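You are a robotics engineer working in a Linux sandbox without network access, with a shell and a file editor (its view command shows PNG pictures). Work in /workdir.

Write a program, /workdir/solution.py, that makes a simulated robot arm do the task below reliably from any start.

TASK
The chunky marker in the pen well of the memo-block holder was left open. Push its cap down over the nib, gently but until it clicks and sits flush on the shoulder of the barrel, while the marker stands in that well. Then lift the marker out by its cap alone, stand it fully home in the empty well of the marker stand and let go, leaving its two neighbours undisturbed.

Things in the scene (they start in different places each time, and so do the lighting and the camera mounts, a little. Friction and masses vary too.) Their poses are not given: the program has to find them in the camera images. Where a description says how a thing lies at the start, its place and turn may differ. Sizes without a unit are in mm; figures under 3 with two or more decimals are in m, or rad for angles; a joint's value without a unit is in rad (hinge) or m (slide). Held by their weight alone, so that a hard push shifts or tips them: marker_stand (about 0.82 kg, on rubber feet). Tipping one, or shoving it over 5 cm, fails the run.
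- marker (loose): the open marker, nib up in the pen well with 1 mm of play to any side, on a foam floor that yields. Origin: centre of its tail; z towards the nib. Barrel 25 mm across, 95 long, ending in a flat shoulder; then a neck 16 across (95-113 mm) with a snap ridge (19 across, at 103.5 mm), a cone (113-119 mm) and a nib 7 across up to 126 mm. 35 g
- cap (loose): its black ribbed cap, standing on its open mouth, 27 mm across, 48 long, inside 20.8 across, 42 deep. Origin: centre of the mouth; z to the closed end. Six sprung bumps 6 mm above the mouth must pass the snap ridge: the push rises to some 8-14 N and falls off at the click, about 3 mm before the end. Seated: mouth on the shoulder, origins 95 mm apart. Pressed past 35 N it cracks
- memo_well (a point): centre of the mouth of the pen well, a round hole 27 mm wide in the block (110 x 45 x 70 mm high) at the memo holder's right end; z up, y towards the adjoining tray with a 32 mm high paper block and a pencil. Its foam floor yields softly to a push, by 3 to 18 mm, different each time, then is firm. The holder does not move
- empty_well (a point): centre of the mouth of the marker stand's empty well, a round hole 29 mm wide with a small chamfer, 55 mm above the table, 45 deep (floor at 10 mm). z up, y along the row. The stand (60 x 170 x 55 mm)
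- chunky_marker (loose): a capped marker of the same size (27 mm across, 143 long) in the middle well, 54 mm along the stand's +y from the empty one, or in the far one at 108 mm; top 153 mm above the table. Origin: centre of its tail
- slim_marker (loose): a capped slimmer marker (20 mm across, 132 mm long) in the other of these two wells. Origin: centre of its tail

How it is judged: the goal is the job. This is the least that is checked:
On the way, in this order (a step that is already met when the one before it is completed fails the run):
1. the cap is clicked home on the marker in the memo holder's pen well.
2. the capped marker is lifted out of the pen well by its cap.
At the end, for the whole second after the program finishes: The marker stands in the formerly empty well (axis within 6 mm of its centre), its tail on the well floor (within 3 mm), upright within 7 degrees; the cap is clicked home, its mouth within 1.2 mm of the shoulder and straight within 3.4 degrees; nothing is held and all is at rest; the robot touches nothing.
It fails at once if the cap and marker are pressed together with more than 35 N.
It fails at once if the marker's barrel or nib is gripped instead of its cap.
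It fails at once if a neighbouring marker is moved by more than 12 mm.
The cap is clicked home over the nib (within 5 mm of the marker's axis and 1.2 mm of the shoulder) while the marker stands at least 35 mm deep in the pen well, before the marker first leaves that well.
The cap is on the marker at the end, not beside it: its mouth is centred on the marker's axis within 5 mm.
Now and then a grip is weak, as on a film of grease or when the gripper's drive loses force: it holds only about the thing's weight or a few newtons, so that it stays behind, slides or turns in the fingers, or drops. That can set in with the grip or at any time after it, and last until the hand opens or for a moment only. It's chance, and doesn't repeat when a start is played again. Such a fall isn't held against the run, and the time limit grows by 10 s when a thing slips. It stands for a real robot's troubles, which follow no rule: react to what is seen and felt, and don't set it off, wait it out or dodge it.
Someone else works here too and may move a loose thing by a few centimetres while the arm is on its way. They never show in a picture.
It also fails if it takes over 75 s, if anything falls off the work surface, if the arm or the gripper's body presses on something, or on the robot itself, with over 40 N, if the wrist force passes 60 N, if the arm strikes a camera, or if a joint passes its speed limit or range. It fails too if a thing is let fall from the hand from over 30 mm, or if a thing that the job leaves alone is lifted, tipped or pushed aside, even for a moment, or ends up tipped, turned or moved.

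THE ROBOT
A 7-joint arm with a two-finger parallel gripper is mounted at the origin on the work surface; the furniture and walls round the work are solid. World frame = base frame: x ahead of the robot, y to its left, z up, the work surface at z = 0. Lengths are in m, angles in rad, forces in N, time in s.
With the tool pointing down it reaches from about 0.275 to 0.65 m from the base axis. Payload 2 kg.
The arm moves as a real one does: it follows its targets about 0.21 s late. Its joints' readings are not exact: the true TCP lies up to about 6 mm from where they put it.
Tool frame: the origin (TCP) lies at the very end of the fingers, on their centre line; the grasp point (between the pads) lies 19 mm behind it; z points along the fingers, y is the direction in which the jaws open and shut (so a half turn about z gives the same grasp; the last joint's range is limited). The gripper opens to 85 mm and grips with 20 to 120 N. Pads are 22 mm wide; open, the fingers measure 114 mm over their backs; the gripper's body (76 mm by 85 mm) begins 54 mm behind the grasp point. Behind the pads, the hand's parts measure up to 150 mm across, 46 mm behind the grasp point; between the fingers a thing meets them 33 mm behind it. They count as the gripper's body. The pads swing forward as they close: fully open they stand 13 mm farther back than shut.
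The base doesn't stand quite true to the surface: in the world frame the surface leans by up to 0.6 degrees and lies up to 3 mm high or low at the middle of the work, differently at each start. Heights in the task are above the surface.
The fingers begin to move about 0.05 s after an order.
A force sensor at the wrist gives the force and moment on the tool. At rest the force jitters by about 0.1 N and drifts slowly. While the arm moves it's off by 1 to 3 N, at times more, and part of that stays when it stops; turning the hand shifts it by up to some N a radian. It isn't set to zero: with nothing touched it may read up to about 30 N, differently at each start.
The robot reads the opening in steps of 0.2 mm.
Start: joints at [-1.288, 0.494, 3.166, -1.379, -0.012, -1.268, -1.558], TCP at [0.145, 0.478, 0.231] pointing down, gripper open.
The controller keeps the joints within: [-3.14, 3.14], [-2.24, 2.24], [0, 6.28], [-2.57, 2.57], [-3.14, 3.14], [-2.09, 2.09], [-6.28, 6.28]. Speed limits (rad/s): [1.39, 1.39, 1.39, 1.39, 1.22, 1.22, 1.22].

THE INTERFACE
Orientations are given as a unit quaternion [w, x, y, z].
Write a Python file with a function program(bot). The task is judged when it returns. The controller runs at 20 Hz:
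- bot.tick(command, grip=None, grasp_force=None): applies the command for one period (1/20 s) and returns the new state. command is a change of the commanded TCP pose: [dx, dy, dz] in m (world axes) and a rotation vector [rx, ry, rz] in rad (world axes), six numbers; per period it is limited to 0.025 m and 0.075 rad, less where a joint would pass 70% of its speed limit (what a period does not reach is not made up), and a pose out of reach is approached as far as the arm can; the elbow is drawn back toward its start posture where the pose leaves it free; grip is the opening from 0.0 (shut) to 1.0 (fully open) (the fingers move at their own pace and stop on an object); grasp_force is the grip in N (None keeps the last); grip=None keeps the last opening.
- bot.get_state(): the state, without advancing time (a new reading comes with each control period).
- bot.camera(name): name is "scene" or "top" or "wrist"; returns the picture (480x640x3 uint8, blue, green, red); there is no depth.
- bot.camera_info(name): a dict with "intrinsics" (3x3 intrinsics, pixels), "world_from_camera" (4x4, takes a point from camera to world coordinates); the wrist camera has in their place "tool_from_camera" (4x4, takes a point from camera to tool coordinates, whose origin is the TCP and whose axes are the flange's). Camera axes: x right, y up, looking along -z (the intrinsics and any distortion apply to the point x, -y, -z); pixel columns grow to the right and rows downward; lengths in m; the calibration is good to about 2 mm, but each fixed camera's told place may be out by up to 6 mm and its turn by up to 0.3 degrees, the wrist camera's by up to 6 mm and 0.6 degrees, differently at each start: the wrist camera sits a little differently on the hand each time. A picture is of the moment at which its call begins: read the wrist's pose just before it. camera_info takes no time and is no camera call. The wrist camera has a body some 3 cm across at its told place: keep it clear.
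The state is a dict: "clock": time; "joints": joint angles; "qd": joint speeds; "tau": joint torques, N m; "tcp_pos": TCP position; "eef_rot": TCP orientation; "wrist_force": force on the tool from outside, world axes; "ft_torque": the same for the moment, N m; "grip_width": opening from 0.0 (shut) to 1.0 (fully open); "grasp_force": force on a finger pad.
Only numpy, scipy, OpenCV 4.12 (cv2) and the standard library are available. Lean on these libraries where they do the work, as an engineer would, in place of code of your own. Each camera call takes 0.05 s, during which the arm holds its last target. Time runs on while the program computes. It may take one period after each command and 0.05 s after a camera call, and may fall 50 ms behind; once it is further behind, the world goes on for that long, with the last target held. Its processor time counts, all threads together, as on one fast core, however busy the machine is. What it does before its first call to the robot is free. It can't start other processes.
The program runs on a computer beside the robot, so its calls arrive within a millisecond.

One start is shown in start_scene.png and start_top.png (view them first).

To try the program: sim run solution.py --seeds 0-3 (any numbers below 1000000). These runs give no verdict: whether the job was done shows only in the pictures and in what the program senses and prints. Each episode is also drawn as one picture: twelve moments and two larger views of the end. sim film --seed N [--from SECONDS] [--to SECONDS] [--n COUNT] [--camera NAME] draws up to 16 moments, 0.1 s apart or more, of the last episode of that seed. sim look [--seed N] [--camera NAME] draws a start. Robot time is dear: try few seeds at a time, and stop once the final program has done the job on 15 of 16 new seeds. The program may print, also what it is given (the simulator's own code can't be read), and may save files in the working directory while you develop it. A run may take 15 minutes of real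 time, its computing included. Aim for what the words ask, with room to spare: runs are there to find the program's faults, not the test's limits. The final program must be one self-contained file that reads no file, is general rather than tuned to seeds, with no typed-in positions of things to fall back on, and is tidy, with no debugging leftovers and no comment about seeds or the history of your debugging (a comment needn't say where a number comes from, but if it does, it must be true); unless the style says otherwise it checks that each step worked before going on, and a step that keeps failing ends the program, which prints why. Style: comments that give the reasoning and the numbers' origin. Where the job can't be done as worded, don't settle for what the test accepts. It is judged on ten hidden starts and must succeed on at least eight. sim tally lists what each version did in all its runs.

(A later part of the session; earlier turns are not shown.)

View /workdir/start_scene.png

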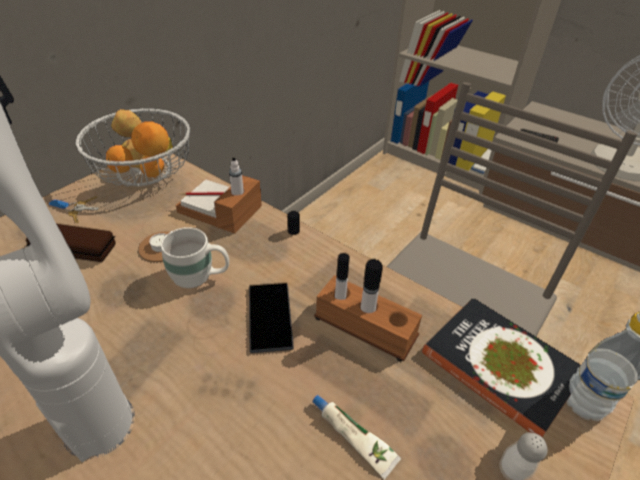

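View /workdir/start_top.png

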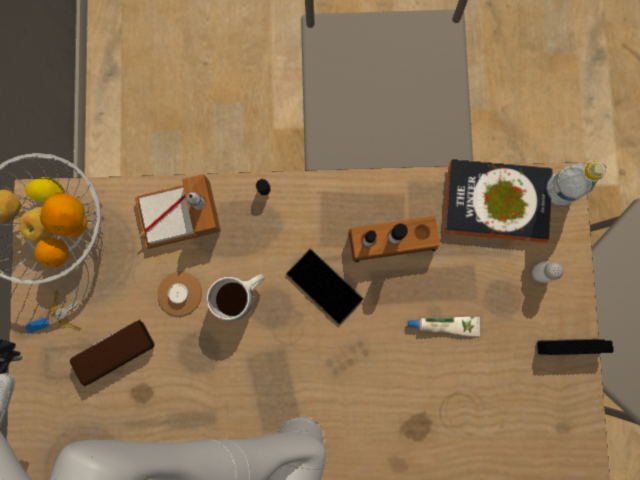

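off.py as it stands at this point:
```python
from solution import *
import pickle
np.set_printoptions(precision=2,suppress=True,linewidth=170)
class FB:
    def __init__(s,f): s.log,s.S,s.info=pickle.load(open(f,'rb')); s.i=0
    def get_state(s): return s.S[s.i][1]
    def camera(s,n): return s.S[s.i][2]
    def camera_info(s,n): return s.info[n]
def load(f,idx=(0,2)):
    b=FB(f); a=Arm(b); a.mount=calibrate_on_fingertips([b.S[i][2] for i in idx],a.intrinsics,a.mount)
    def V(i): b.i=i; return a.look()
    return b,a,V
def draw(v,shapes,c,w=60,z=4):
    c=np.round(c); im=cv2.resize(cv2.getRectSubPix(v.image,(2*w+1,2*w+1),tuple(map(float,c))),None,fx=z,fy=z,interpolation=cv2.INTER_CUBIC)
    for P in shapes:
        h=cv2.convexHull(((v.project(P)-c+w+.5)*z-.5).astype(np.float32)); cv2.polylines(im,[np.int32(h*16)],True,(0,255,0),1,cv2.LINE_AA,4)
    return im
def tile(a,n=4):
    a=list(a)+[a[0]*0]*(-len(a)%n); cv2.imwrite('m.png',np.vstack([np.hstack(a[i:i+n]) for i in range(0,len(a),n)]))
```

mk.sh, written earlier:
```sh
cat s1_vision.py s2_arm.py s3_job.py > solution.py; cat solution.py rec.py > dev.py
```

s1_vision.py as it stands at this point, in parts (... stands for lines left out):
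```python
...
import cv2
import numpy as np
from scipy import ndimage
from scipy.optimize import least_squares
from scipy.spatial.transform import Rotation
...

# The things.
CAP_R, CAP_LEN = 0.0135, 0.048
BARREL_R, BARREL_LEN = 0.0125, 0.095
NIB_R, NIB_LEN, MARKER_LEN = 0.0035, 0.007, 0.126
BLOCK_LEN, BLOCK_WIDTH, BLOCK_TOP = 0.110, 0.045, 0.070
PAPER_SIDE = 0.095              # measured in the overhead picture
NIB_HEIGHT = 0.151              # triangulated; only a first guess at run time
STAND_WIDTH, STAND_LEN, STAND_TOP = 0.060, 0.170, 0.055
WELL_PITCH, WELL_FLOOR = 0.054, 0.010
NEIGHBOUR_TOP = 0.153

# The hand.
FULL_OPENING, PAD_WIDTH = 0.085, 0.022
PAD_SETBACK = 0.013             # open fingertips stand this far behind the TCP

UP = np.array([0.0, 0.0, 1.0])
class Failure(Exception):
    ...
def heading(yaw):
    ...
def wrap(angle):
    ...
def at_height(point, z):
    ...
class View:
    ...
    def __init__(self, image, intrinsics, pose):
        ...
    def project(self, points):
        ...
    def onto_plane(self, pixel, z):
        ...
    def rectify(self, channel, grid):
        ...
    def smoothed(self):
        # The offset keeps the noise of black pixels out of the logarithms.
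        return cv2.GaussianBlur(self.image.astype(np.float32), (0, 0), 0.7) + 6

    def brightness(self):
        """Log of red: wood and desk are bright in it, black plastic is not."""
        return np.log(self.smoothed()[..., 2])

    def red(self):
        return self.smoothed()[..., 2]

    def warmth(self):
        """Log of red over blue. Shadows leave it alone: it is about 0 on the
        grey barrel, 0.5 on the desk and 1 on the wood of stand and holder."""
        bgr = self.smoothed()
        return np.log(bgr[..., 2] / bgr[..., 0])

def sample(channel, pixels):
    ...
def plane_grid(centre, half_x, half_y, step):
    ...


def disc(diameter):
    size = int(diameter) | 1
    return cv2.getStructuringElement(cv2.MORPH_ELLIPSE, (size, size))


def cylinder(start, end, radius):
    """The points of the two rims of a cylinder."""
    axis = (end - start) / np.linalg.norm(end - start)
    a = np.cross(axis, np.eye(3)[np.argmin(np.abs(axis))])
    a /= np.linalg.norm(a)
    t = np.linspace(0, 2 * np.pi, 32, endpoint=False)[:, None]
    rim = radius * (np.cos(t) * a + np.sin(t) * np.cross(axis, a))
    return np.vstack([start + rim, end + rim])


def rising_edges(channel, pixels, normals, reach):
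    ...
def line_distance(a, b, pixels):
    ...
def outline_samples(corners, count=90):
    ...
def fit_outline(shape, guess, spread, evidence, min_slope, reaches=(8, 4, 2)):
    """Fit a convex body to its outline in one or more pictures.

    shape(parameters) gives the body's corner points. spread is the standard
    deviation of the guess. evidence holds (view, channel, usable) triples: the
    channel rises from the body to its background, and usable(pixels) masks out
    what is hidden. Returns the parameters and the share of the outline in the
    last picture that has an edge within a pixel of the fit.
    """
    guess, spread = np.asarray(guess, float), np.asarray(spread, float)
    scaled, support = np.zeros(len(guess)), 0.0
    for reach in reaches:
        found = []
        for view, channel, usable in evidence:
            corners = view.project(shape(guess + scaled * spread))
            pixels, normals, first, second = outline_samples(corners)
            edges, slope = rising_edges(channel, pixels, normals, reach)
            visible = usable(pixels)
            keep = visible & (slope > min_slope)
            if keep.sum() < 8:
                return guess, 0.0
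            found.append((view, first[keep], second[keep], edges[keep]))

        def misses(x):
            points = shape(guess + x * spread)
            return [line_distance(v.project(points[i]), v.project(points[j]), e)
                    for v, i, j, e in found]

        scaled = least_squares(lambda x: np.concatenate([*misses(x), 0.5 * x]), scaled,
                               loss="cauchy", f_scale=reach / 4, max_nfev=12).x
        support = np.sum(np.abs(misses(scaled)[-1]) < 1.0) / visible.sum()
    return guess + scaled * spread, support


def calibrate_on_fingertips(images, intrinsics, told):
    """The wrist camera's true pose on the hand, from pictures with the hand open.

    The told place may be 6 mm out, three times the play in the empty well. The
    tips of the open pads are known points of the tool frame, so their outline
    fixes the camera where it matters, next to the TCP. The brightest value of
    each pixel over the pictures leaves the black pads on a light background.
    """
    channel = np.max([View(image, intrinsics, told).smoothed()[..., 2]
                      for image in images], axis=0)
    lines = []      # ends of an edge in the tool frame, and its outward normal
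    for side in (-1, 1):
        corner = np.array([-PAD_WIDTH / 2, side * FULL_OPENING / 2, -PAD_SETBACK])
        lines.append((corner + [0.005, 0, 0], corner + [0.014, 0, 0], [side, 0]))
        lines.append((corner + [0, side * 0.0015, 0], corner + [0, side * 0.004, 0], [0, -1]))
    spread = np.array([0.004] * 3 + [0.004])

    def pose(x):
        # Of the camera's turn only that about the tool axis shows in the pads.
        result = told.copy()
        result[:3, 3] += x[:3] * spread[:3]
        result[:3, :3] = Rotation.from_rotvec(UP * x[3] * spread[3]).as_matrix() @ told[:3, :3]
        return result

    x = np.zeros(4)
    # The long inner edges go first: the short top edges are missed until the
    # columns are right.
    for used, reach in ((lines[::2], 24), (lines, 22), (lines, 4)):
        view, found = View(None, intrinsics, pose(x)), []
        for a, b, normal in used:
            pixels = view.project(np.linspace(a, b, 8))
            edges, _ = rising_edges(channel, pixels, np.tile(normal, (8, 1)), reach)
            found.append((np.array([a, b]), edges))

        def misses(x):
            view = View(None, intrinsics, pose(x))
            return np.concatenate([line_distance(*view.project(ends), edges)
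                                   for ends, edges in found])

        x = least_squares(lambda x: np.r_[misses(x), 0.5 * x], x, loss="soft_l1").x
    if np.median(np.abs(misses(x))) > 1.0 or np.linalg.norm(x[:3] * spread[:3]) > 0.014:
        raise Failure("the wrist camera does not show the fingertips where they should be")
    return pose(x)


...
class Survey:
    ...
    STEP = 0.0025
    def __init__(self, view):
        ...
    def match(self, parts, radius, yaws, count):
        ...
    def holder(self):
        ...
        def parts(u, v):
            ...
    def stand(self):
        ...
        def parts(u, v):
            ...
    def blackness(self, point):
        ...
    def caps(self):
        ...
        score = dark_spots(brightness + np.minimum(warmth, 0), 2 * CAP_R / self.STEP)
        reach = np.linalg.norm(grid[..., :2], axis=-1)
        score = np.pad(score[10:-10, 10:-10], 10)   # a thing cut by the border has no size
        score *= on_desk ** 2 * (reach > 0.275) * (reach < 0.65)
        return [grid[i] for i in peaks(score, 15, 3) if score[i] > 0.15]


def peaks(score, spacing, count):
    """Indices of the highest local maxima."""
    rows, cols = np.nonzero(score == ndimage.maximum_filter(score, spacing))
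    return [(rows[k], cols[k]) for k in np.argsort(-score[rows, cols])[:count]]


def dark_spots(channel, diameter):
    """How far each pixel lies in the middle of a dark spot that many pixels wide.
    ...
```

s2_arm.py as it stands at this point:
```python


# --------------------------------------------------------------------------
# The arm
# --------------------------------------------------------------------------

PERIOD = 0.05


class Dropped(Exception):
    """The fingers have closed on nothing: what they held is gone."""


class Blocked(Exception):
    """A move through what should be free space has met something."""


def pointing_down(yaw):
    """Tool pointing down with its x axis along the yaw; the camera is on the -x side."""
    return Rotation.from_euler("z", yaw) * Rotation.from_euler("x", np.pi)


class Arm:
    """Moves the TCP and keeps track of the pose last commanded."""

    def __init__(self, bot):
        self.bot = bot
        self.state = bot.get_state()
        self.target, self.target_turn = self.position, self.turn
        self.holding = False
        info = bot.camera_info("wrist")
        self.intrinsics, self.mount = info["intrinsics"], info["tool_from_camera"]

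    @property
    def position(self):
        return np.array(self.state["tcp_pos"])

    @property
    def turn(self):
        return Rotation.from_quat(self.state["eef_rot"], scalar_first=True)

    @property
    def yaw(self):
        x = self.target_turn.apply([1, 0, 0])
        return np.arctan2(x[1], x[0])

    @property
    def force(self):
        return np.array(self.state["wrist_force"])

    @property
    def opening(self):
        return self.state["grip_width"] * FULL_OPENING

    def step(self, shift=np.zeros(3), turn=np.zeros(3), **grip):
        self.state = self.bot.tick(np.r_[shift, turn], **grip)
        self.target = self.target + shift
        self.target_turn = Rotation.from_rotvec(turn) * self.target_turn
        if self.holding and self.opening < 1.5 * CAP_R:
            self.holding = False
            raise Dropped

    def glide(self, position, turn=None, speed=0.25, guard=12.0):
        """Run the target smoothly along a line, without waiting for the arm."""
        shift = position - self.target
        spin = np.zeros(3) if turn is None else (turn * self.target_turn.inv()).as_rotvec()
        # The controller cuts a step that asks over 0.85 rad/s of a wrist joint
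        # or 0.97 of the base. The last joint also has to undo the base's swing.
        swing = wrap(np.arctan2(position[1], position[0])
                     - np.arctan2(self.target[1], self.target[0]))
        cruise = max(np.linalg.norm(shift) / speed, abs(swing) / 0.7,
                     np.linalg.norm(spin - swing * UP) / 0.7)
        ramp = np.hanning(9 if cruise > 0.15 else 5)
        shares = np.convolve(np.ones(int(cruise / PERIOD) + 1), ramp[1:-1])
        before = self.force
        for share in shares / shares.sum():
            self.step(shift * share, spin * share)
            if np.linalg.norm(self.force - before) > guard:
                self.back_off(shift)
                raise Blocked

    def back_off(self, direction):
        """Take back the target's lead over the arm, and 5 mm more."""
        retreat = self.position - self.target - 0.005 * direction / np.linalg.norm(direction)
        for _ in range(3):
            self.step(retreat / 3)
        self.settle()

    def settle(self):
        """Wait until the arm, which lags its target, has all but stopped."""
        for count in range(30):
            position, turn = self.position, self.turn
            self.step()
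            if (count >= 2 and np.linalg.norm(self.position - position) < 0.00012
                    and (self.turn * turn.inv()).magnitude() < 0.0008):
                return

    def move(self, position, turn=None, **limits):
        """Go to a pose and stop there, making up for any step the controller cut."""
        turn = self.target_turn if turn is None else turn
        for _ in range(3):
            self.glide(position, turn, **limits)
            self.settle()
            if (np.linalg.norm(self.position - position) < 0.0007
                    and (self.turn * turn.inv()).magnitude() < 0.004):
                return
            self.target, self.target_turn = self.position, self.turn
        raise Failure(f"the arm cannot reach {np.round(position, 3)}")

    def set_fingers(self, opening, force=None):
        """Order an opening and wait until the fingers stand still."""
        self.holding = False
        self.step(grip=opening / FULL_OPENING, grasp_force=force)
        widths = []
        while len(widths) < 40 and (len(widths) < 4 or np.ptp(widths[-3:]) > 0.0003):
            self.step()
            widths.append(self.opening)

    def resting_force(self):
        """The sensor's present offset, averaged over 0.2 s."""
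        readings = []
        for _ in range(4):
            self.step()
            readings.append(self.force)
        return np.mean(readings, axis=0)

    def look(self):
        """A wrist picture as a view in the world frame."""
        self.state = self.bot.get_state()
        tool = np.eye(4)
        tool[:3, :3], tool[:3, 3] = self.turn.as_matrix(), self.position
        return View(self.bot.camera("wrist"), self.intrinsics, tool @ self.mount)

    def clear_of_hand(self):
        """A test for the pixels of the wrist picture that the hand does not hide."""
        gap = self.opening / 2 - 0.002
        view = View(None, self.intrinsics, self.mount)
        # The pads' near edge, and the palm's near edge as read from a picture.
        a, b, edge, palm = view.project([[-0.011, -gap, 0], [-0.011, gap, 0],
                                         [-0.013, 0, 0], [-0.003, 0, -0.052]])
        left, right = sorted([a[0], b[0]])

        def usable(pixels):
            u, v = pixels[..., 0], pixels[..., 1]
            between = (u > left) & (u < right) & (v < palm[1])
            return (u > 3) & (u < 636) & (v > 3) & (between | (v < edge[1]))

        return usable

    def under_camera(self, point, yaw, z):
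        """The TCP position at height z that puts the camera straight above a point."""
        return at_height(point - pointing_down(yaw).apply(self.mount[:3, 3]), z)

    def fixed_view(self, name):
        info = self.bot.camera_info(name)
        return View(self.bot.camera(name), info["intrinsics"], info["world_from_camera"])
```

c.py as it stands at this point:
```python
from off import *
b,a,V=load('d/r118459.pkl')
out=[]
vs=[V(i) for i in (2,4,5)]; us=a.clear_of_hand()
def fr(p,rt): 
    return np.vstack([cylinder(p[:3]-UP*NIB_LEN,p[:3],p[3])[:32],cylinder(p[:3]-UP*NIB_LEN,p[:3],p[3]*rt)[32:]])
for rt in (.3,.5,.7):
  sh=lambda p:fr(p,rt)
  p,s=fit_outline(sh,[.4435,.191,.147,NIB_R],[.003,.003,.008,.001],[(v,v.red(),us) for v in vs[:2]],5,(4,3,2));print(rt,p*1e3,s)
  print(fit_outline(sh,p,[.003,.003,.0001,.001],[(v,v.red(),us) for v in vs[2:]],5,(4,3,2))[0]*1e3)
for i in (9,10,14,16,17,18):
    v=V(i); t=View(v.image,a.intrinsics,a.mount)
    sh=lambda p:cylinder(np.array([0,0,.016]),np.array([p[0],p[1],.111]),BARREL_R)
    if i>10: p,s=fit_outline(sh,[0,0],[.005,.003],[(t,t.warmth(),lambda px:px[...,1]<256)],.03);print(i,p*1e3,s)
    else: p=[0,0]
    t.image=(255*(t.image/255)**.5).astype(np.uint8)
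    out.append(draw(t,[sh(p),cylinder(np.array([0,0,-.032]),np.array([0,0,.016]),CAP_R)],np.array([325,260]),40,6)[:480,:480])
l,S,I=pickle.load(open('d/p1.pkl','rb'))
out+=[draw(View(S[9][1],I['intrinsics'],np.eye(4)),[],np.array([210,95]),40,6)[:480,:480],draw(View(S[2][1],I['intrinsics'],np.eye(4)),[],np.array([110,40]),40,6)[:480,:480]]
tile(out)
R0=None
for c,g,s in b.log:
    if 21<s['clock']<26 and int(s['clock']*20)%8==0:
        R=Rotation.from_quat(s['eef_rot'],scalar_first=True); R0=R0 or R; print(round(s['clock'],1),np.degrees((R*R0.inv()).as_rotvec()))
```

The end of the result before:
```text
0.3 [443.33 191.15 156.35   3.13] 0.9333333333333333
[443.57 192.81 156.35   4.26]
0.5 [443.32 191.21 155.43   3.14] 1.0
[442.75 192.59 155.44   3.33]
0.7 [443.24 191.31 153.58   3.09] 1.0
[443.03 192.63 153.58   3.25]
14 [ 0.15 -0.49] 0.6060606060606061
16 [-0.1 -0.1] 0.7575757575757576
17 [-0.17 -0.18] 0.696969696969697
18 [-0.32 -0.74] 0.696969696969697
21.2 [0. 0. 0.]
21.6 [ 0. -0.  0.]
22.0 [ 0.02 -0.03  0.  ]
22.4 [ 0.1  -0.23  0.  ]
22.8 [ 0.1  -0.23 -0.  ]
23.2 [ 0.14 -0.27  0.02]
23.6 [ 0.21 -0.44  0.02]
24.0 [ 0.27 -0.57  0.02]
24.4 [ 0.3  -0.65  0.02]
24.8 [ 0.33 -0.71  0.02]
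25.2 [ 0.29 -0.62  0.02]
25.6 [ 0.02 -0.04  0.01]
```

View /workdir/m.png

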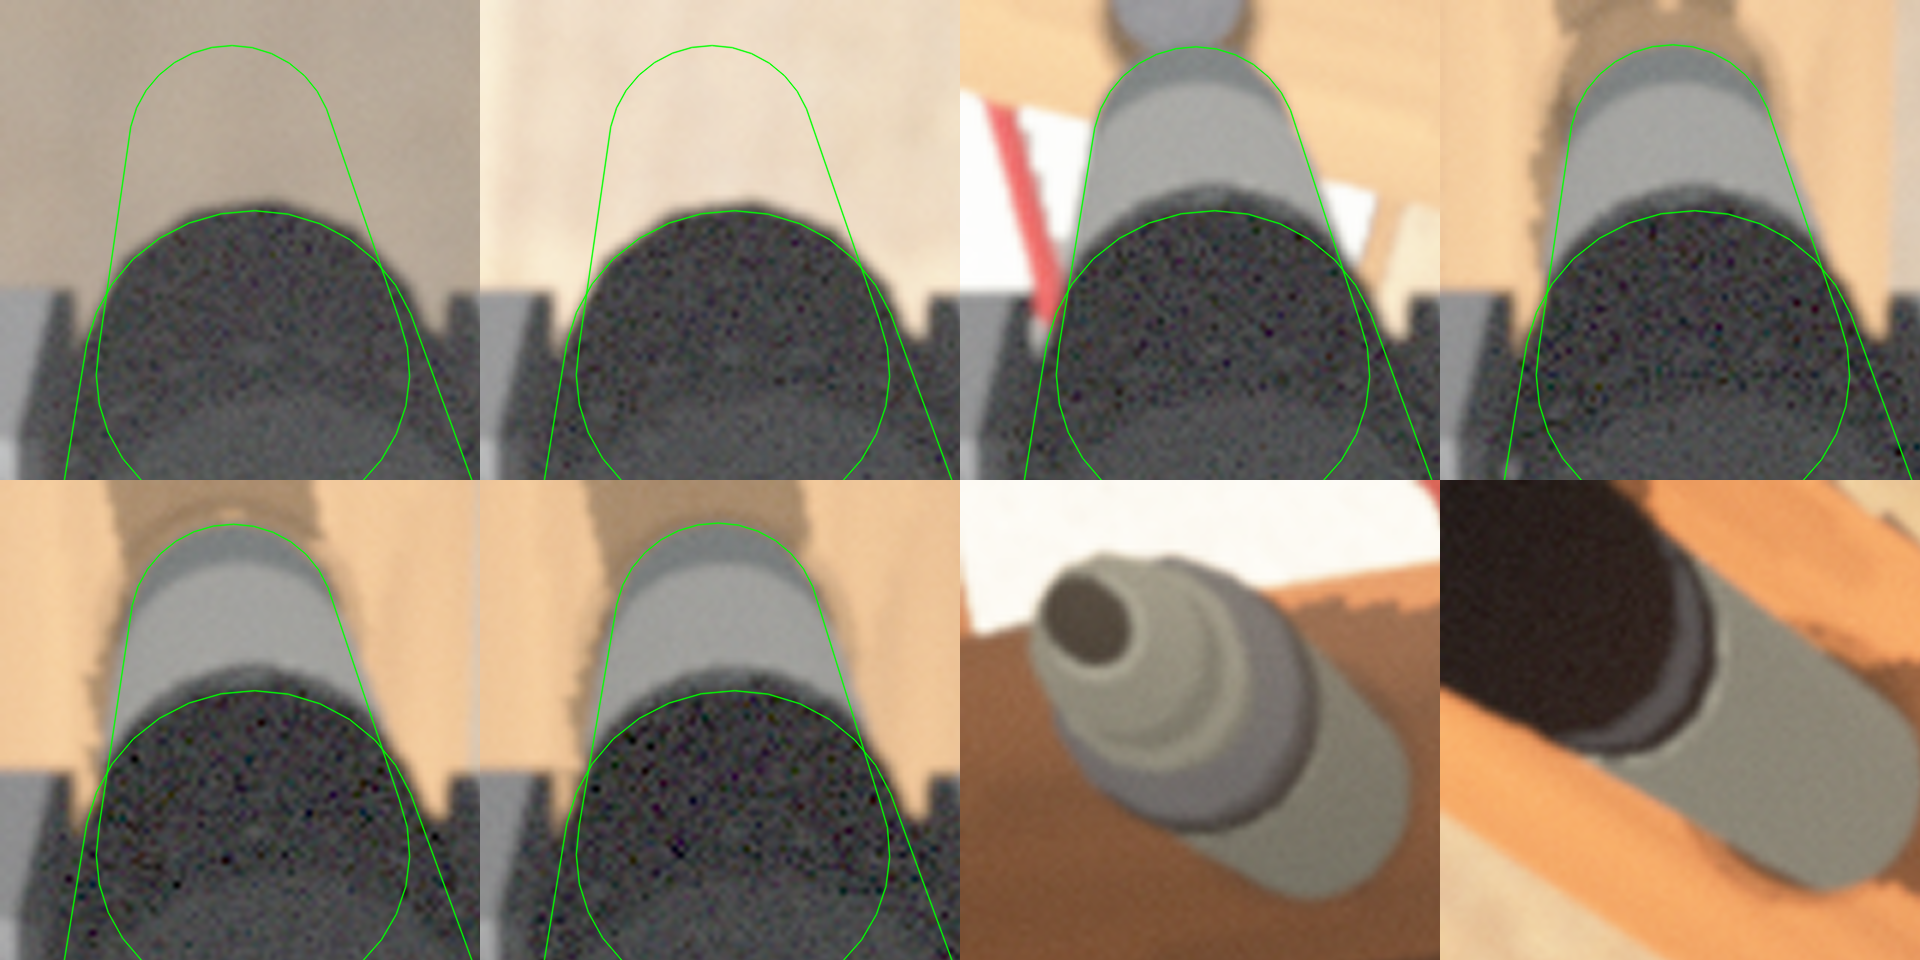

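```bash
cd /workdir; python3 - <<'E'
s=open('s1_vision.py').read()
s=s.replace('''    def red(self):
        return self.smoothed()[..., 2]
''','''    def red(self):
        """For placing edges: a logarithm would pull them to their dark side."""
        return self.smoothed()[..., 2]
''')
s=s.replace("View(image, intrinsics, told).smoothed()[..., 2]\n                      for image","View(image, intrinsics, told).red() for image")
s=s.replace("NIB_HEIGHT = 0.151              # triangulated; only a first guess at run time","NIB_HEIGHT = 0.153              # of the marker in the pen well; triangulated")
s=s.replace("WELL_PITCH, WELL_FLOOR = 0.054, 0.010","WELL_R, WELL_PITCH, WELL_FLOOR = 0.0145, 0.054, 0.010\nCHAMFER = 0.0015                # measured in a wrist picture")
s=s.replace('''

def peaks(score''','''
    def clutter(self):
        """Points of the grey and white things, such as a mug, taken as 90 mm tall."""
        labels, count = ndimage.label(ndimage.binary_opening(self.pale > 0.7))
        areas = np.bincount(labels.ravel()) * self.STEP ** 2
        # Larger patches are furniture beyond the desk's edge.
        small = (labels > 0) & (areas[labels] < 0.015)
        return self.grid[::2, ::2][small[::2, ::2]] + UP * (0.09 - STAND_TOP)


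def peaks(score''')
s+='''

# --------------------------------------------------------------------------
# Close measurements with the wrist camera
# --------------------------------------------------------------------------

def spots_near(view, usable, centre, radius, diameter):
    """Black spots of a diameter within a radius of centre, the clearest first."""
    grid = plane_grid(centre, radius + diameter, radius + diameter, diameter / 14)
    score = dark_spots(view.rectify(view.brightness(), grid), 14)
    score *= usable(view.project(grid)) * (np.linalg.norm(grid - centre, axis=-1) < radius)
    return [grid[i] for i in peaks(score, 9, 2) if score[i] > 0.2]


def nib_shape(tip):
    """The nib's outline is that of a taper from about 6 to 4 mm across."""
    return cylinder(tip - UP * NIB_LEN, tip, NIB_R - 0.0004, NIB_R - 0.0014)


def cap_shape(mouth):
    return cylinder(mouth, mouth + UP * CAP_LEN, CAP_R)


def box_corners(centre, yaw, length, width, heights):
    return np.array([at_height(centre + a * length * heading(yaw)
                               + b * width * heading(yaw + np.pi / 2), z)
                     for a in (-0.5, 0.5) for b in (-0.5, 0.5) for z in heights])


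def stand_shape(parameters):
    well, yaw = parameters[:3], parameters[3]
    return box_corners(well + WELL_PITCH * heading(yaw), yaw, STAND_LEN, STAND_WIDTH,
                       (well[2], well[2] - STAND_TOP))


def measure_cap(view, usable, mouth, radius, height_spread):
    """The mouth of an upright cap within a radius of a guess, or None."""
    for spot in spots_near(view, usable, mouth + 0.7 * CAP_LEN * UP, radius, 2 * CAP_R):
        found, support = fit_outline(cap_shape, at_height(spot, mouth[2]),
                                     [0.005, 0.005, height_spread], [(view, view.red(), usable)], 4)
        if support > 0.55 and abs(found[2] - mouth[2]) < 0.02:
            return found
    return None


def measure_well(view, usable, well, yaw, reaches):
    """The empty well's mouth and the row's direction, or None.

    The stand's outline against the desk is found in any light, but it includes
    the foot of the end face, which a degree of lean shifts by a millimetre. So
    the edges that lie in the top face itself have the last word.
    """
    fit, support = fit_outline(stand_shape, [*well, yaw], [0.01, 0.01, 0.0002, 0.1],
                               [(view, -view.warmth(), usable)], 0.03, reaches)
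    if support < 0.5:
        return None
    well, yaw = fit[:3], fit[3]
    along, across = heading(yaw), heading(yaw + np.pi / 2)
    end = well + (WELL_PITCH - STAND_LEN / 2) * along
    line = np.linspace(-0.025, 0.025, 30)[:, None]
    radial = np.array([heading(a) for a in np.linspace(0, 2 * np.pi, 48, endpoint=False)])
    edges = [(end + line * across, np.tile(along, (30, 1))),
             (well + line * along + across * STAND_WIDTH / 2, np.tile(across, (30, 1))),
             (well + line * along - across * STAND_WIDTH / 2, np.tile(across, (30, 1))),
             (well + (WELL_R + CHAMFER) * radial, radial),
             (well + WELL_R * radial - CHAMFER * UP, radial)]
    points, normals = (np.vstack(part) for part in zip(*edges))
    seen = usable(view.project(points))
    shifts = plane_grid(np.zeros(3), 0.003, 0.003, 0.00025).reshape(-1, 1, 3)
    colours = cv2.split(view.smoothed())
    sides = [view.project(points[seen] + shifts + s * 0.0005 * normals[seen]) for s in (-1, 1)]
    contrast = sum(np.abs(sample(c, sides[0]) - sample(c, sides[1])) for c in colours)
    # The root keeps a few strong shadow edges from outvoting many faint true ones.
    return well + shifts[np.sqrt(contrast).sum(axis=1).argmax(), 0], yaw


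def hand_clearance(mouth, yaw, obstacles):
    """Least distance to the obstacle points of the hand coming down on a cap."""
    offsets = obstacles - (mouth + GRIP_DEPTH * UP)
    x, y, z = offsets @ heading(yaw), offsets @ heading(yaw + np.pi / 2), offsets[:, 2]
    return min(np.linalg.norm(np.maximum([np.abs(x - middle) - half_x, np.abs(y) - half_y,
                                          bottom - z], 0), axis=0).min()
               for middle, half_x, half_y, bottom in HAND_BOXES)
'''
s=s.replace('''def cylinder(start, end, radius):
    """The points of the two rims of a cylinder."""''','''def cylinder(start, end, radius, end_radius=None):
    """The points of the two rims of a cylinder, or of a taper."""''')
s=s.replace('''    rim = radius * (np.cos(t) * a + np.sin(t) * np.cross(axis, a))
    return np.vstack([start + rim, end + rim])''','''    rim = np.cos(t) * a + np.sin(t) * np.cross(axis, a)
    return np.vstack([start + radius * rim, end + (end_radius or radius) * rim])''')
s=s.replace('''
UP = np''','''# Fingers, linkage, body and camera as boxes: centre along tool x, half sizes in
# tool x and y, and height of the underside above the TCP. The camera's width is
# judged from pictures.
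HAND_BOXES = [(0, 0.014, 0.048, 0), (0, 0.02, 0.075, 0.045),
              (0, 0.038, 0.043, 0.07), (-0.052, 0.02, 0.047, 0.135)]

# The fingertips stop this far above the cap's mouth. The pads then hold 26 mm
# of the cap and stay off the barrel even if it slides 20 mm up between them.
GRIP_DEPTH = 0.022
APPROACH_OPENING = 0.060        # 16 mm of room on either side of the cap
GRIP_FORCE = 55                 # carries the press at a friction of only 0.2
PRESS_FORCE = 19                # clear of both the click (14 at most) and the crack (35)
FOAM_TRAVEL = 0.018

UP = np''')
open('s1_vision.py','w').write(s)

s=open('s2_arm.py').read()
s=s.replace('''    def look(self):''','''    def feel_down(self, line, speed_at, stop):
        """Push down the vertical through line until stop(height, force) is true.

        speed_at(height, force) gives the speed; force is the upward push on the
        tool. The arm gives about 1 mm to 3 N and drifts outward as it does, so
        the measured pose is steered back to the line. The line itself yields
        to sideways forces, which lets a cone or a chamfer centre the part.
        """
        zero, turn, line = self.resting_force(), self.target_turn, np.array(line)
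        for _ in range(400):
            force, height = self.force - zero, self.position[2]
            if stop(height, force[2]):
                return force
            sideways = at_height(force, 0)
            size = np.linalg.norm(sideways)
            line += sideways / max(size, 1e-6) * np.clip(size - 1.0, 0, 2) * 0.00015
            self.step(0.15 * at_height(line - self.position, 0) - UP * speed_at(height, force[2]) * PERIOD,
                      0.1 * (turn * self.turn.inv()).as_rotvec())
        raise Failure("a push neither met its force nor ran out of travel")

    def unload(self, turn, rise=0.0):
        """Take the load off by bringing the target back to where the arm is."""
        self.glide(self.position + rise * UP, turn, speed=0.03, guard=np.inf)
        self.settle()

    def look(self):''')
open('s2_arm.py','w').write(s)
E
cat > s3_job.py <<'E'


# --------------------------------------------------------------------------
# The job
# --------------------------------------------------------------------------

LOOK_HEIGHT = 0.195     # empty fingers pass 3 cm over the tallest marker
CARRY_HEIGHT = 0.31     # so does the tail of a held marker


class Retry(Exception):
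    """A step did not work, but the job can go on from where things now are."""


class Job:
    def __init__(self, bot):
        self.arm = Arm(bot)
        self.first_picture = self.arm.look().image
        survey = Survey(self.arm.fixed_view("top"))
        self.pen_well, self.tray_yaw = survey.holder()
        self.well, self.row_yaw = survey.stand()
        self.clutter = survey.clutter()
        caps = survey.caps()
        if not caps:
            raise Failure("the cap is not in the overhead picture")
        self.cap = at_height(caps[0], 0)    # where its mouth was last known to rest
        self.nib = None
        self.desk = 0.0                     # the desk's height as the joints read it
        self.in_hand = None                 # the held cap's mouth in the tool frame
        self.capped = False

    def say(self, text):
        print(f"{self.arm.state['clock']:5.1f} s  {text}")

    def run(self):
        self.measure_nib()
        for _ in range(6):
            try:
                if not self.arm.holding:
                    self.pick_up()
                if not self.capped:
                    self.press_cap()
                self.carry_to_stand()
                self.insert()
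                self.release_and_check()
                return
            except Dropped:
                self.say("the cap has slipped out of the fingers")
                self.arm.settle()
            except Blocked:
                self.say("the arm met something on its way")
            except Retry as reason:
                self.say(reason)
        raise Failure("six tries were not enough")

    def travel(self, position, yaw, height):
        """Rise to a safe height if below it, cross over, and come down."""
        arm = self.arm
        if arm.target[2] < height - 0.001:
            arm.glide(at_height(arm.target, height), speed=0.2)
        if position[2] < height - 0.001:
            arm.glide(at_height(position, height), pointing_down(yaw))
        arm.move(position, pointing_down(yaw))

    def measure_nib(self):
        """Calibrate the wrist camera, then find the nib's tip from two sides."""
        arm, yaw = self.arm, self.row_yaw
        guess = at_height(self.pen_well, NIB_HEIGHT)
        arm.move(arm.under_camera(guess, yaw, LOOK_HEIGHT), pointing_down(yaw))
        arm.mount = calibrate_on_fingertips([self.first_picture, arm.look().image],
                                            arm.intrinsics, arm.mount)
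        above, usable = arm.look(), arm.clear_of_hand()
        for spot in spots_near(above, usable, guess, 0.025, 2 * NIB_R):
            arm.move(at_height(spot + 0.005 * heading(yaw), LOOK_HEIGHT - 0.01))
            evidence = [(view, view.red(), usable) for view in (above, arm.look())]
            self.nib, support = fit_outline(nib_shape, spot, [0.003, 0.003, 0.006],
                                            evidence, 4, (5, 3, 2))
            if support > 0.6:
                self.desk = self.cap[2] = self.nib[2] - NIB_HEIGHT
                self.say(f"nib at {np.round(self.nib, 4)} {support:.2f} mount {arm.mount[:3,3].round(4)}")
                return
        raise Failure("there is no open marker to be seen in the pen well")

    # ---- picking up ----

    def obstacles(self):
        """Points on the tops of everything the hand has to miss."""
        row = heading(self.row_yaw)
        tops = [self.nib] + [at_height(self.well + k * WELL_PITCH * row, NEIGHBOUR_TOP) for k in (1, 2)]
        points = [cylinder(top - 0.05 * UP, top, CAP_R) for top in tops]
        for centre, yaw, length, width in ((self.pen_well, self.tray_yaw, BLOCK_WIDTH, BLOCK_LEN),
                                           (self.well + WELL_PITCH * row, self.row_yaw,
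                                            STAND_LEN, STAND_WIDTH)):
            face = plane_grid(np.zeros(3), length / 2, width / 2, 0.005).reshape(-1, 3)
            points.append(centre + Rotation.from_euler("z", yaw).apply(face))
        return np.vstack(points + [self.clutter])

    def grip_yaw(self, mouth):
        """The turn nearest the one needed at the stand that leaves the hand room."""
        if mouth[2] > self.desk + BLOCK_TOP:
            return self.row_yaw     # on the marker, the cap is above everything near
        obstacles = self.obstacles()
        return max(self.row_yaw + np.radians(np.arange(-120, 121, 10)),
                   key=lambda yaw: min(hand_clearance(mouth, yaw, obstacles), 0.02)
                   - 0.003 * abs(yaw - self.row_yaw))

    def look_for_cap(self, guess):
        arm, yaw = self.arm, self.grip_yaw(guess)
        height = max(LOOK_HEIGHT, guess[2] + CAP_LEN + 0.03)
        self.travel(at_height(guess + 0.02 * heading(yaw), height), yaw, height)
        return measure_cap(arm.look(), arm.clear_of_hand(), guess, 0.07, 0.001)

    def find_cap(self):
        """The cap's mouth: where it was last, or wherever the overhead camera sees it."""
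        mouth = self.look_for_cap(self.cap)
        if mouth is not None:
            return mouth
        raise Failure("the cap is nowhere to be seen standing upright")

    def pick_up(self):
        """Grip the cap from above, looking again at each stage in case it was moved."""
        arm = self.arm
        arm.step(grip=APPROACH_OPENING / FULL_OPENING)
        self.cap = self.find_cap()
        yaw = self.grip_yaw(self.cap)
        self.say(f"cap {self.cap.round(4)} yaw {np.degrees(yaw-self.row_yaw):.0f} clear {hand_clearance(self.cap,yaw,self.obstacles()):.3f}")
        self.travel(self.cap + UP * (CAP_LEN + 0.02), yaw, arm.target[2])
        mouth = measure_cap(arm.look(), arm.clear_of_hand(), self.cap, 0.02, 0.006)
        if mouth is None or np.linalg.norm((mouth - self.cap)[:2]) > 0.01:
            raise Retry("the cap is no longer where it was seen")
        self.say(f"cap {mouth.round(4)}")
        arm.move(mouth + UP * GRIP_DEPTH, speed=0.07, guard=6)
        view = arm.look()
        self.cap, support = fit_outline(cap_shape, mouth, [0.003, 0.003, 0.003],
                                        [(view, view.red(), arm.clear_of_hand())], 4)
        self.say(f"cap {self.cap.round(4)} {support:.2f}")
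        if support < 0.35 or np.linalg.norm((mouth - self.cap)[:2]) > 0.004:
            self.cap = mouth
            raise Retry("the cap is not between the fingers")
        if self.cap[2] < self.desk + 0.02:
            self.desk = self.cap[2]
        arm.set_fingers(0, GRIP_FORCE)
        if abs(arm.opening - 2 * CAP_R) > 0.003:
            arm.set_fingers(APPROACH_OPENING)
            raise Retry("the fingers did not close on the cap's width")
        arm.holding = True
        # The pads centre the cap between them; along them it stays where it stood.
        self.in_hand = arm.turn.inv().apply(self.cap - arm.position) * [1, 0, 1]
        self.say(f"cap gripped {self.in_hand.round(4)} {arm.opening:.4f}")

    def tcp_for(self, place, part, yaw):
        """The TCP position that puts a point of the tool frame at a place."""
        return place - pointing_down(yaw).apply(part)

    # ---- capping ----

    def press_cap(self):
        """Lower the cap over the nib and press until it has clicked and is seated."""
        arm, yaw = self.arm, self.row_yaw
        shoulder = self.nib - UP * (MARKER_LEN - BARREL_LEN)
        seat = self.tcp_for(shoulder, self.in_hand, yaw)
        if np.linalg.norm((arm.position - seat)[:2]) > 0.005:
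            above = self.tcp_for(self.nib + 0.012 * UP, self.in_hand, yaw)
            self.travel(above, yaw, above[2] + 0.015)
        arm.look()
        lowest = seat[2] - FOAM_TRAVEL - 0.005
        forces = []

        def speed_at(height, force):
            if height > seat[2] + 0.015 and force < 2:
                return 0.025
            # Slowing with the force keeps the arm's lag from carrying it past.
            return np.clip((PRESS_FORCE + 3 - force) * 0.0007, 0, 0.01)

        def stop(height, force):
            forces.append(force)
            # Until the bumps reach the ridge the cap should slide on freely.
            snagged = force > 5 and height > seat[2] + 0.012
            return force > PRESS_FORCE or height < lowest or snagged

        self.say("press")
        force = arm.feel_down(seat, speed_at, stop)
        depth = seat[2] - arm.position[2]
        peak = np.maximum.accumulate(forces)
        click = np.any((peak > 6) & (peak - forces > 2.5))
        self.say(f"pressed {force.round(1)} depth {depth:.4f} click {click} {np.max(peak - forces):.1f} xy {(arm.position-seat).round(4)}")
        self.cap = shoulder
        arm.unload(pointing_down(yaw))
        arm.look()
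        if force[2] > PRESS_FORCE:
            self.capped = True
        elif depth > 0:
            arm.set_fingers(APPROACH_OPENING)
            raise Retry("the cap slid in the fingers instead of clicking home")
        else:
            arm.move(seat + UP * 0.075)
            raise Retry("the cap caught on the marker's tip")

    # ---- standing the marker ----

    def beside_held(self):
        """A test for the pixels that neither the hand nor the held marker hides."""
        arm = self.arm
        held = cylinder(self.in_hand, self.in_hand + UP * BARREL_LEN, CAP_R + 0.002)
        hull = cv2.convexHull(np.int32(View(None, arm.intrinsics, arm.mount).project(held)))
        hidden = cv2.fillConvexPoly(np.zeros((480, 640), np.float32), hull, 1)
        hidden[hull[:, 0, 1].max() - 30:] = 1
        return lambda pixels: (sample(hidden, pixels) < 0.5) & arm.clear_of_hand()(pixels)

    def measure_tail(self):
        """The held marker's tail in the tool frame, or None if no barrel shows."""
        arm = self.arm
        view = View(arm.look().image, arm.intrinsics, arm.mount)
        depth = self.in_hand[2] + BARREL_LEN
        pads = self.in_hand * [1, 1, 0]

        def shape(tail):
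            tail = np.array([*tail, depth])
            return cylinder(pads + (tail - pads) * self.in_hand[2] / depth, tail, BARREL_R)

        # Below this row the cap hides the barrel.
        row = view.project(self.in_hand - [CAP_R - 0.003, 0, 0])[1]
        tail, support = fit_outline(shape, self.in_hand[:2], [0.008, 0.003],
                                    [(view, view.warmth(), lambda pixels: pixels[..., 1] < row)],
                                    0.04, (12, 5, 2))
        self.say(f"tail {tail.round(4)} {support:.2f}")
        return np.array([*tail, depth]) if support > 0.4 else None

    def carry_to_stand(self):
        arm = self.arm
        self.well[2] = self.desk + STAND_TOP
        self.travel(arm.under_camera(self.well, self.row_yaw, CARRY_HEIGHT), self.row_yaw, CARRY_HEIGHT)
        found = measure_well(arm.look(), self.beside_held(), self.well, self.row_yaw, (16, 8, 4, 2))
        if found is None:
            raise Failure("the stand is not where the overhead camera saw it")
        self.well, self.row_yaw = found
        self.say(f"well {self.well.round(4)}")
        arm.move(at_height(self.well, CARRY_HEIGHT), pointing_down(self.row_yaw))
        self.tail = self.measure_tail()
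        if self.tail is None:
            self.capped = False
            raise Retry("the marker did not come along with the cap")

    def insert(self):
        arm, yaw = self.arm, self.row_yaw
        for attempt in range(5):
            arm.move(self.tcp_for(self.well + 0.018 * UP, self.tail, yaw), speed=0.12, guard=6)
            found = measure_well(arm.look(), self.beside_held(), self.well, yaw, (6, 4, 2))
            tail = self.measure_tail()
            if found is not None and tail is not None:
                self.well, self.tail = found[0], tail
            self.say(f"well {self.well.round(4)}")
            rim = self.tcp_for(self.well, self.tail, yaw)
            floor = rim[2] - (STAND_TOP - WELL_FLOOR)
            arm.move(at_height(rim, arm.target[2] - 0.006))
            arm.look()
            force = arm.feel_down(
                rim, lambda z, force: 0.03 if floor + 0.015 < z < rim[2] - 0.005 else 0.012,
                lambda z, force: force > 4 or z < floor - 0.008)
            self.say(f"stopped {arm.position[2]-floor:.4f} above floor, {force.round(1)} xy {(arm.position-rim).round(4)}")
            arm.unload(pointing_down(yaw))
            if arm.position[2] < floor + 0.015:
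                return
        raise Failure("the marker does not go into the well")

    def release_and_check(self):
        arm = self.arm
        arm.set_fingers(APPROACH_OPENING)
        self.cap = at_height(self.well, self.desk + WELL_FLOOR + BARREL_LEN)
        arm.move(at_height(arm.target, LOOK_HEIGHT), speed=0.12)
        mouth = measure_cap(arm.look(), arm.clear_of_hand(), self.cap, 0.02, 0.006)
        self.say(f"final {None if mouth is None else (mouth-self.cap).round(4)}")


def program(bot):
    try:
        Job(bot).run()
    except Failure as reason:
        print(f"Stopped: {reason}")
E
sh mk.sh; cat > c.py <<'E'
from off import *
b,a,V=load('d/r118459.pkl')
j=Job.__new__(Job); j.arm=a; j.in_hand=np.array([-.001,0,.013]); out=[]
for i in (15,16,17,18):
    v=V(i); w,y=measure_well(v,j.beside_held(),np.array([.362,-.256,.05]),1.35,(16,8,4,2)); print(w*1e3); 
    if i>15: j.measure_tail()
    out.append(draw(v,[stand_shape([*w,y])[::2],cylinder(w-UP*1e-5,w,.016)],v.project(w))[:480,:480])
tile(out)
E
python3 c.py
```

View /workdir/m.png

```text
[ 360.81 -256.08   50.16]
[ 361.49 -256.87   53.57]
 32.3 s  tail [-0. -0.] 0.92
[ 361.4  -256.91   53.02]
 34.3 s  tail [-0. -0.] 0.84
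[ 361.34 -257.     52.84]
 35.3 s  tail [-0. -0.] 0.76
```

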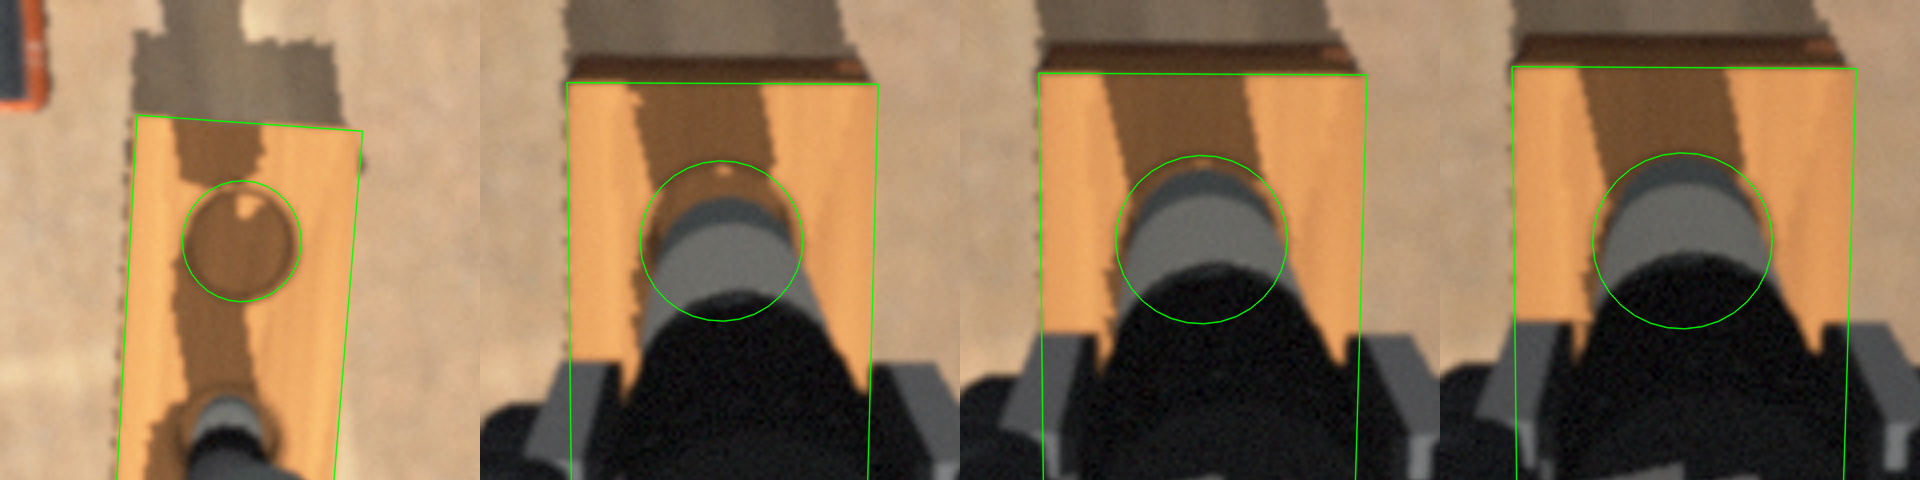

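```bash
cd /workdir; python3 - <<'E'
s=open('s1_vision.py').read()
s=s.replace('''        scaled = least_squares(lambda x: np.concatenate([*misses(x), 0.5 * x]), scaled,
                               loss="cauchy", f_scale=reach / 4, max_nfev=12).x
''','''        def residuals(x):
            # A Cauchy loss for the edges only; the guess keeps its full weight.
            miss, scale = np.concatenate(misses(x)), reach / 4
            return np.r_[np.sign(miss) * scale * np.sqrt(np.log1p((miss / scale) ** 2)), 0.7 * x]

        scaled = least_squares(residuals, scaled, max_nfev=12).x
''')
s=s.replace("[0.01, 0.01, 0.0002, 0.1]","[0.01, 0.01, 1e-5, 0.1]")
open('s1_vision.py','w').write(s)
E
sh mk.sh; python3 c.py; sim run dev.py --seeds 0-3
```

```text
[ 360.82 -256.1    50.  ]
[ 361.33 -256.69   50.  ]
 32.3 s  tail [-0.  0.] 0.92
[ 361.35 -256.94   50.  ]
 34.3 s  tail [-0.  0.] 0.84
[ 361.24 -256.78   50.  ]
 35.3 s  tail [-0. -0.] 0.76
seed 0: ran (33.35 s, 0.55 s of it while the program computed)
  peaks (forces smoothed over 0.04 s; joint_speed as a share of its limit): {'wrist_N': 19.06, 'joint_speed': 0.54}
  printed:
      4.0 s  nib at [0.4585 0.225  0.1593] 0.89 mount [-0.051   0.0054 -0.1516]
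      5.8 s  cap [0.5018 0.1603 0.0049] yaw 20 clear 0.014
      7.3 s  cap [ 0.5003  0.1619 -0.0038]
      8.8 s  cap [ 0.5002  0.1616 -0.0014] 0.59
      9.3 s  cap gripped [-0.0002 -0.      0.0199] 0.0258
     12.3 s  press
     17.3 s  pressed [-1.1  0.5 19.1] depth 0.0113 click True 8.0 xy [ 0.0005  0.0004 -0.0113]
     22.1 s  well [ 0.3518 -0.2974  0.0536]
     23.2 s  tail [0.0003 0.0008] 0.92
     25.1 s  tail [0.0003 0.0008] 0.89
     25.1 s  well [ 0.3506 -0.3002  0.0536]
     29.8 s  stopped -0.0025 above floor, [-0.5  1.4  5.6] xy [ 0.0002 -0.     -0.0475]
     32.0 s  final [-0.0004  0.0008 -0.0006]
    saved d/r782808.pkl
seed 1: ran (35.53 s, 0.58 s of it while the program computed)
  peaks (forces smoothed over 0.04 s; joint_speed as a share of its limit): {'wrist_N': 18.96, 'joint_speed': 0.61}
  printed:
      4.6 s  nib at [0.4406 0.1117 0.1531] 0.91 mount [-0.0499 -0.0003 -0.1524]
      8.1 s  cap [ 0.4979 -0.0263 -0.0013] yaw 70 clear 0.021
     10.0 s  cap [ 0.4965 -0.0272 -0.0079]
     11.6 s  cap [ 0.4966 -0.0275 -0.0057] 0.68
     12.0 s  cap gripped [ 0.   -0.    0.02] 0.0258
     16.5 s  press
     20.8 s  pressed [-1.5 -0.1 19. ] depth 0.0083 click True 7.4 xy [ 0.0007  0.0003 -0.0083]
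     24.6 s  well [ 0.4466 -0.1864  0.0493]
     25.7 s  tail [ 0. -0.] 0.78
     27.7 s  tail [0.0001 0.0001] 0.81
     27.7 s  well [ 0.446  -0.1867  0.0493]
     32.0 s  stopped 0.0008 above floor, [-0.4  0.6  4.7] xy [ 0.0003 -0.     -0.0442]
     34.2 s  final [ 0.0013 -0.0005  0.0014]
    saved d/r868490.pkl
seed 2: ran (38.08 s, 0.53 s of it while the program computed)
  peaks (forces smoothed over 0.04 s; joint_speed as a share of its limit): {'wrist_N': 19.03, 'joint_speed': 0.56}; upsets: ['cap was moved 19 mm at 6.6 s']
  printed:
      4.0 s  nib at [0.443  0.1913 0.1543] 1.00 mount [-0.0519  0.0053 -0.154 ]
      6.1 s  cap [ 4.545e-01 -7.550e-02 -1.000e-04] yaw -30 clear 0.018
      7.7 s  the cap is no longer where it was seen
      9.5 s  cap [ 0.4709 -0.0842 -0.0014] yaw 10 clear 0.019
     12.3 s  cap [ 0.4723 -0.0834 -0.0081]
     13.9 s  cap [ 0.4724 -0.0836 -0.0061] 0.64
     14.3 s  cap gripped [-0.0001 -0.      0.0203] 0.0260
     17.7 s  press
     22.6 s  pressed [-0.8  0.4 19.2] depth 0.0110 click True 10.5 xy [ 0.0007  0.0004 -0.011 ]
     27.0 s  well [ 0.3607 -0.2561  0.0489]
     28.1 s  tail [ 0.0001 -0.0003] 0.92
     30.1 s  tail [ 0.0001 -0.0003] 0.86
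     30.1 s  well [ 0.3612 -0.2567  0.0489]
     34.5 s  stopped -0.0013 above floor, [-0.4  0.4  5.5] xy [ 0.0001 -0.     -0.0463]
     36.7 s  final [ 0.0001 -0.001  -0.0006]
    saved d/r118459.pkl
seed 3: ran (42.54 s, 0.59 s of it while the program computed)
  peaks (forces smoothed over 0.04 s; joint_speed as a share of its limit): {'wrist_N': 19.06, 'joint_speed': 0.58}; upsets: ['cap was moved 25 mm at 3.3 s']
  printed:
      5.0 s  nib at [0.4673 0.1631 0.1522] 1.00 mount [-0.0474  0.004  -0.1504]
      6.6 s  cap [ 0.515   0.0869 -0.0021] yaw 0 clear 0.000
      8.2 s  cap [ 0.5138  0.0868 -0.0061]
      9.7 s  cap [ 0.5141  0.0866 -0.003 ] 0.56
     10.1 s  cap gripped [-0.0002 -0.      0.0192] 0.0258
     12.8 s  press
     17.6 s  pressed [-0.8  0.4 19.3] depth 0.0104 click True 10.3 xy [ 0.0007  0.0003 -0.0104]
     21.8 s  well [ 0.4859 -0.1762  0.052 ]
     22.9 s  tail [-0.0007  0.0013] 0.78
     24.8 s  tail [-0.0007  0.0013] 0.64
     24.8 s  well [ 0.4894 -0.181   0.052 ]
     27.0 s  stopped 0.0442 above floor, [-0.5  0.2  4.6] xy [ 0.0003 -0.0001 -0.0008]
     28.3 s  tail [-0.0009  0.0013] 0.64
     28.3 s  well [ 0.4898 -0.1816  0.052 ]
     30.5 s  stopped 0.0442 above floor, [-0.8  0.1  4.6] xy [ 0.0003 -0.0001 -0.0008]
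     31.8 s  tail [-0.0008  0.0013] 0.64
     31.8 s  well [ 0.4896 -0.1817  0.052 ]
     34.0 s  stopped 0.0442 above floor, [-0.7  0.4  4.7] xy [ 0.0003 -0.0001 -0.0008]
     35.3 s  tail [-0.0009  0.0014] 0.64
     35.3 s  well [ 0.49   -0.1816  0.052 ]
     37.4 s  stopped 0.0442 above floor, [-0.5  0.1  4.1] xy [ 0.0001 -0.     -0.0008]
     38.7 s  tail [-0.0008  0.0013] 0.64
     38.7 s  well [ 0.4898 -0.1816  0.052 ]
     40.9 s  stopped 0.0442 above floor, [-0.7  0.2  4.1] xy [ 0.0001 -0.     -0.0008]
    Stopped: the marker does not go into the well
    saved d/r511115.pkl
seed 0 drawn, picture: /workdir/pics/film_7_0.png
seed 1 drawn, picture: /workdir/pics/film_7_1.png
seed 2 drawn, picture: /workdir/pics/film_7_2.png
seed 3 drawn, picture: /workdir/pics/film_7_3.png
4 run
```

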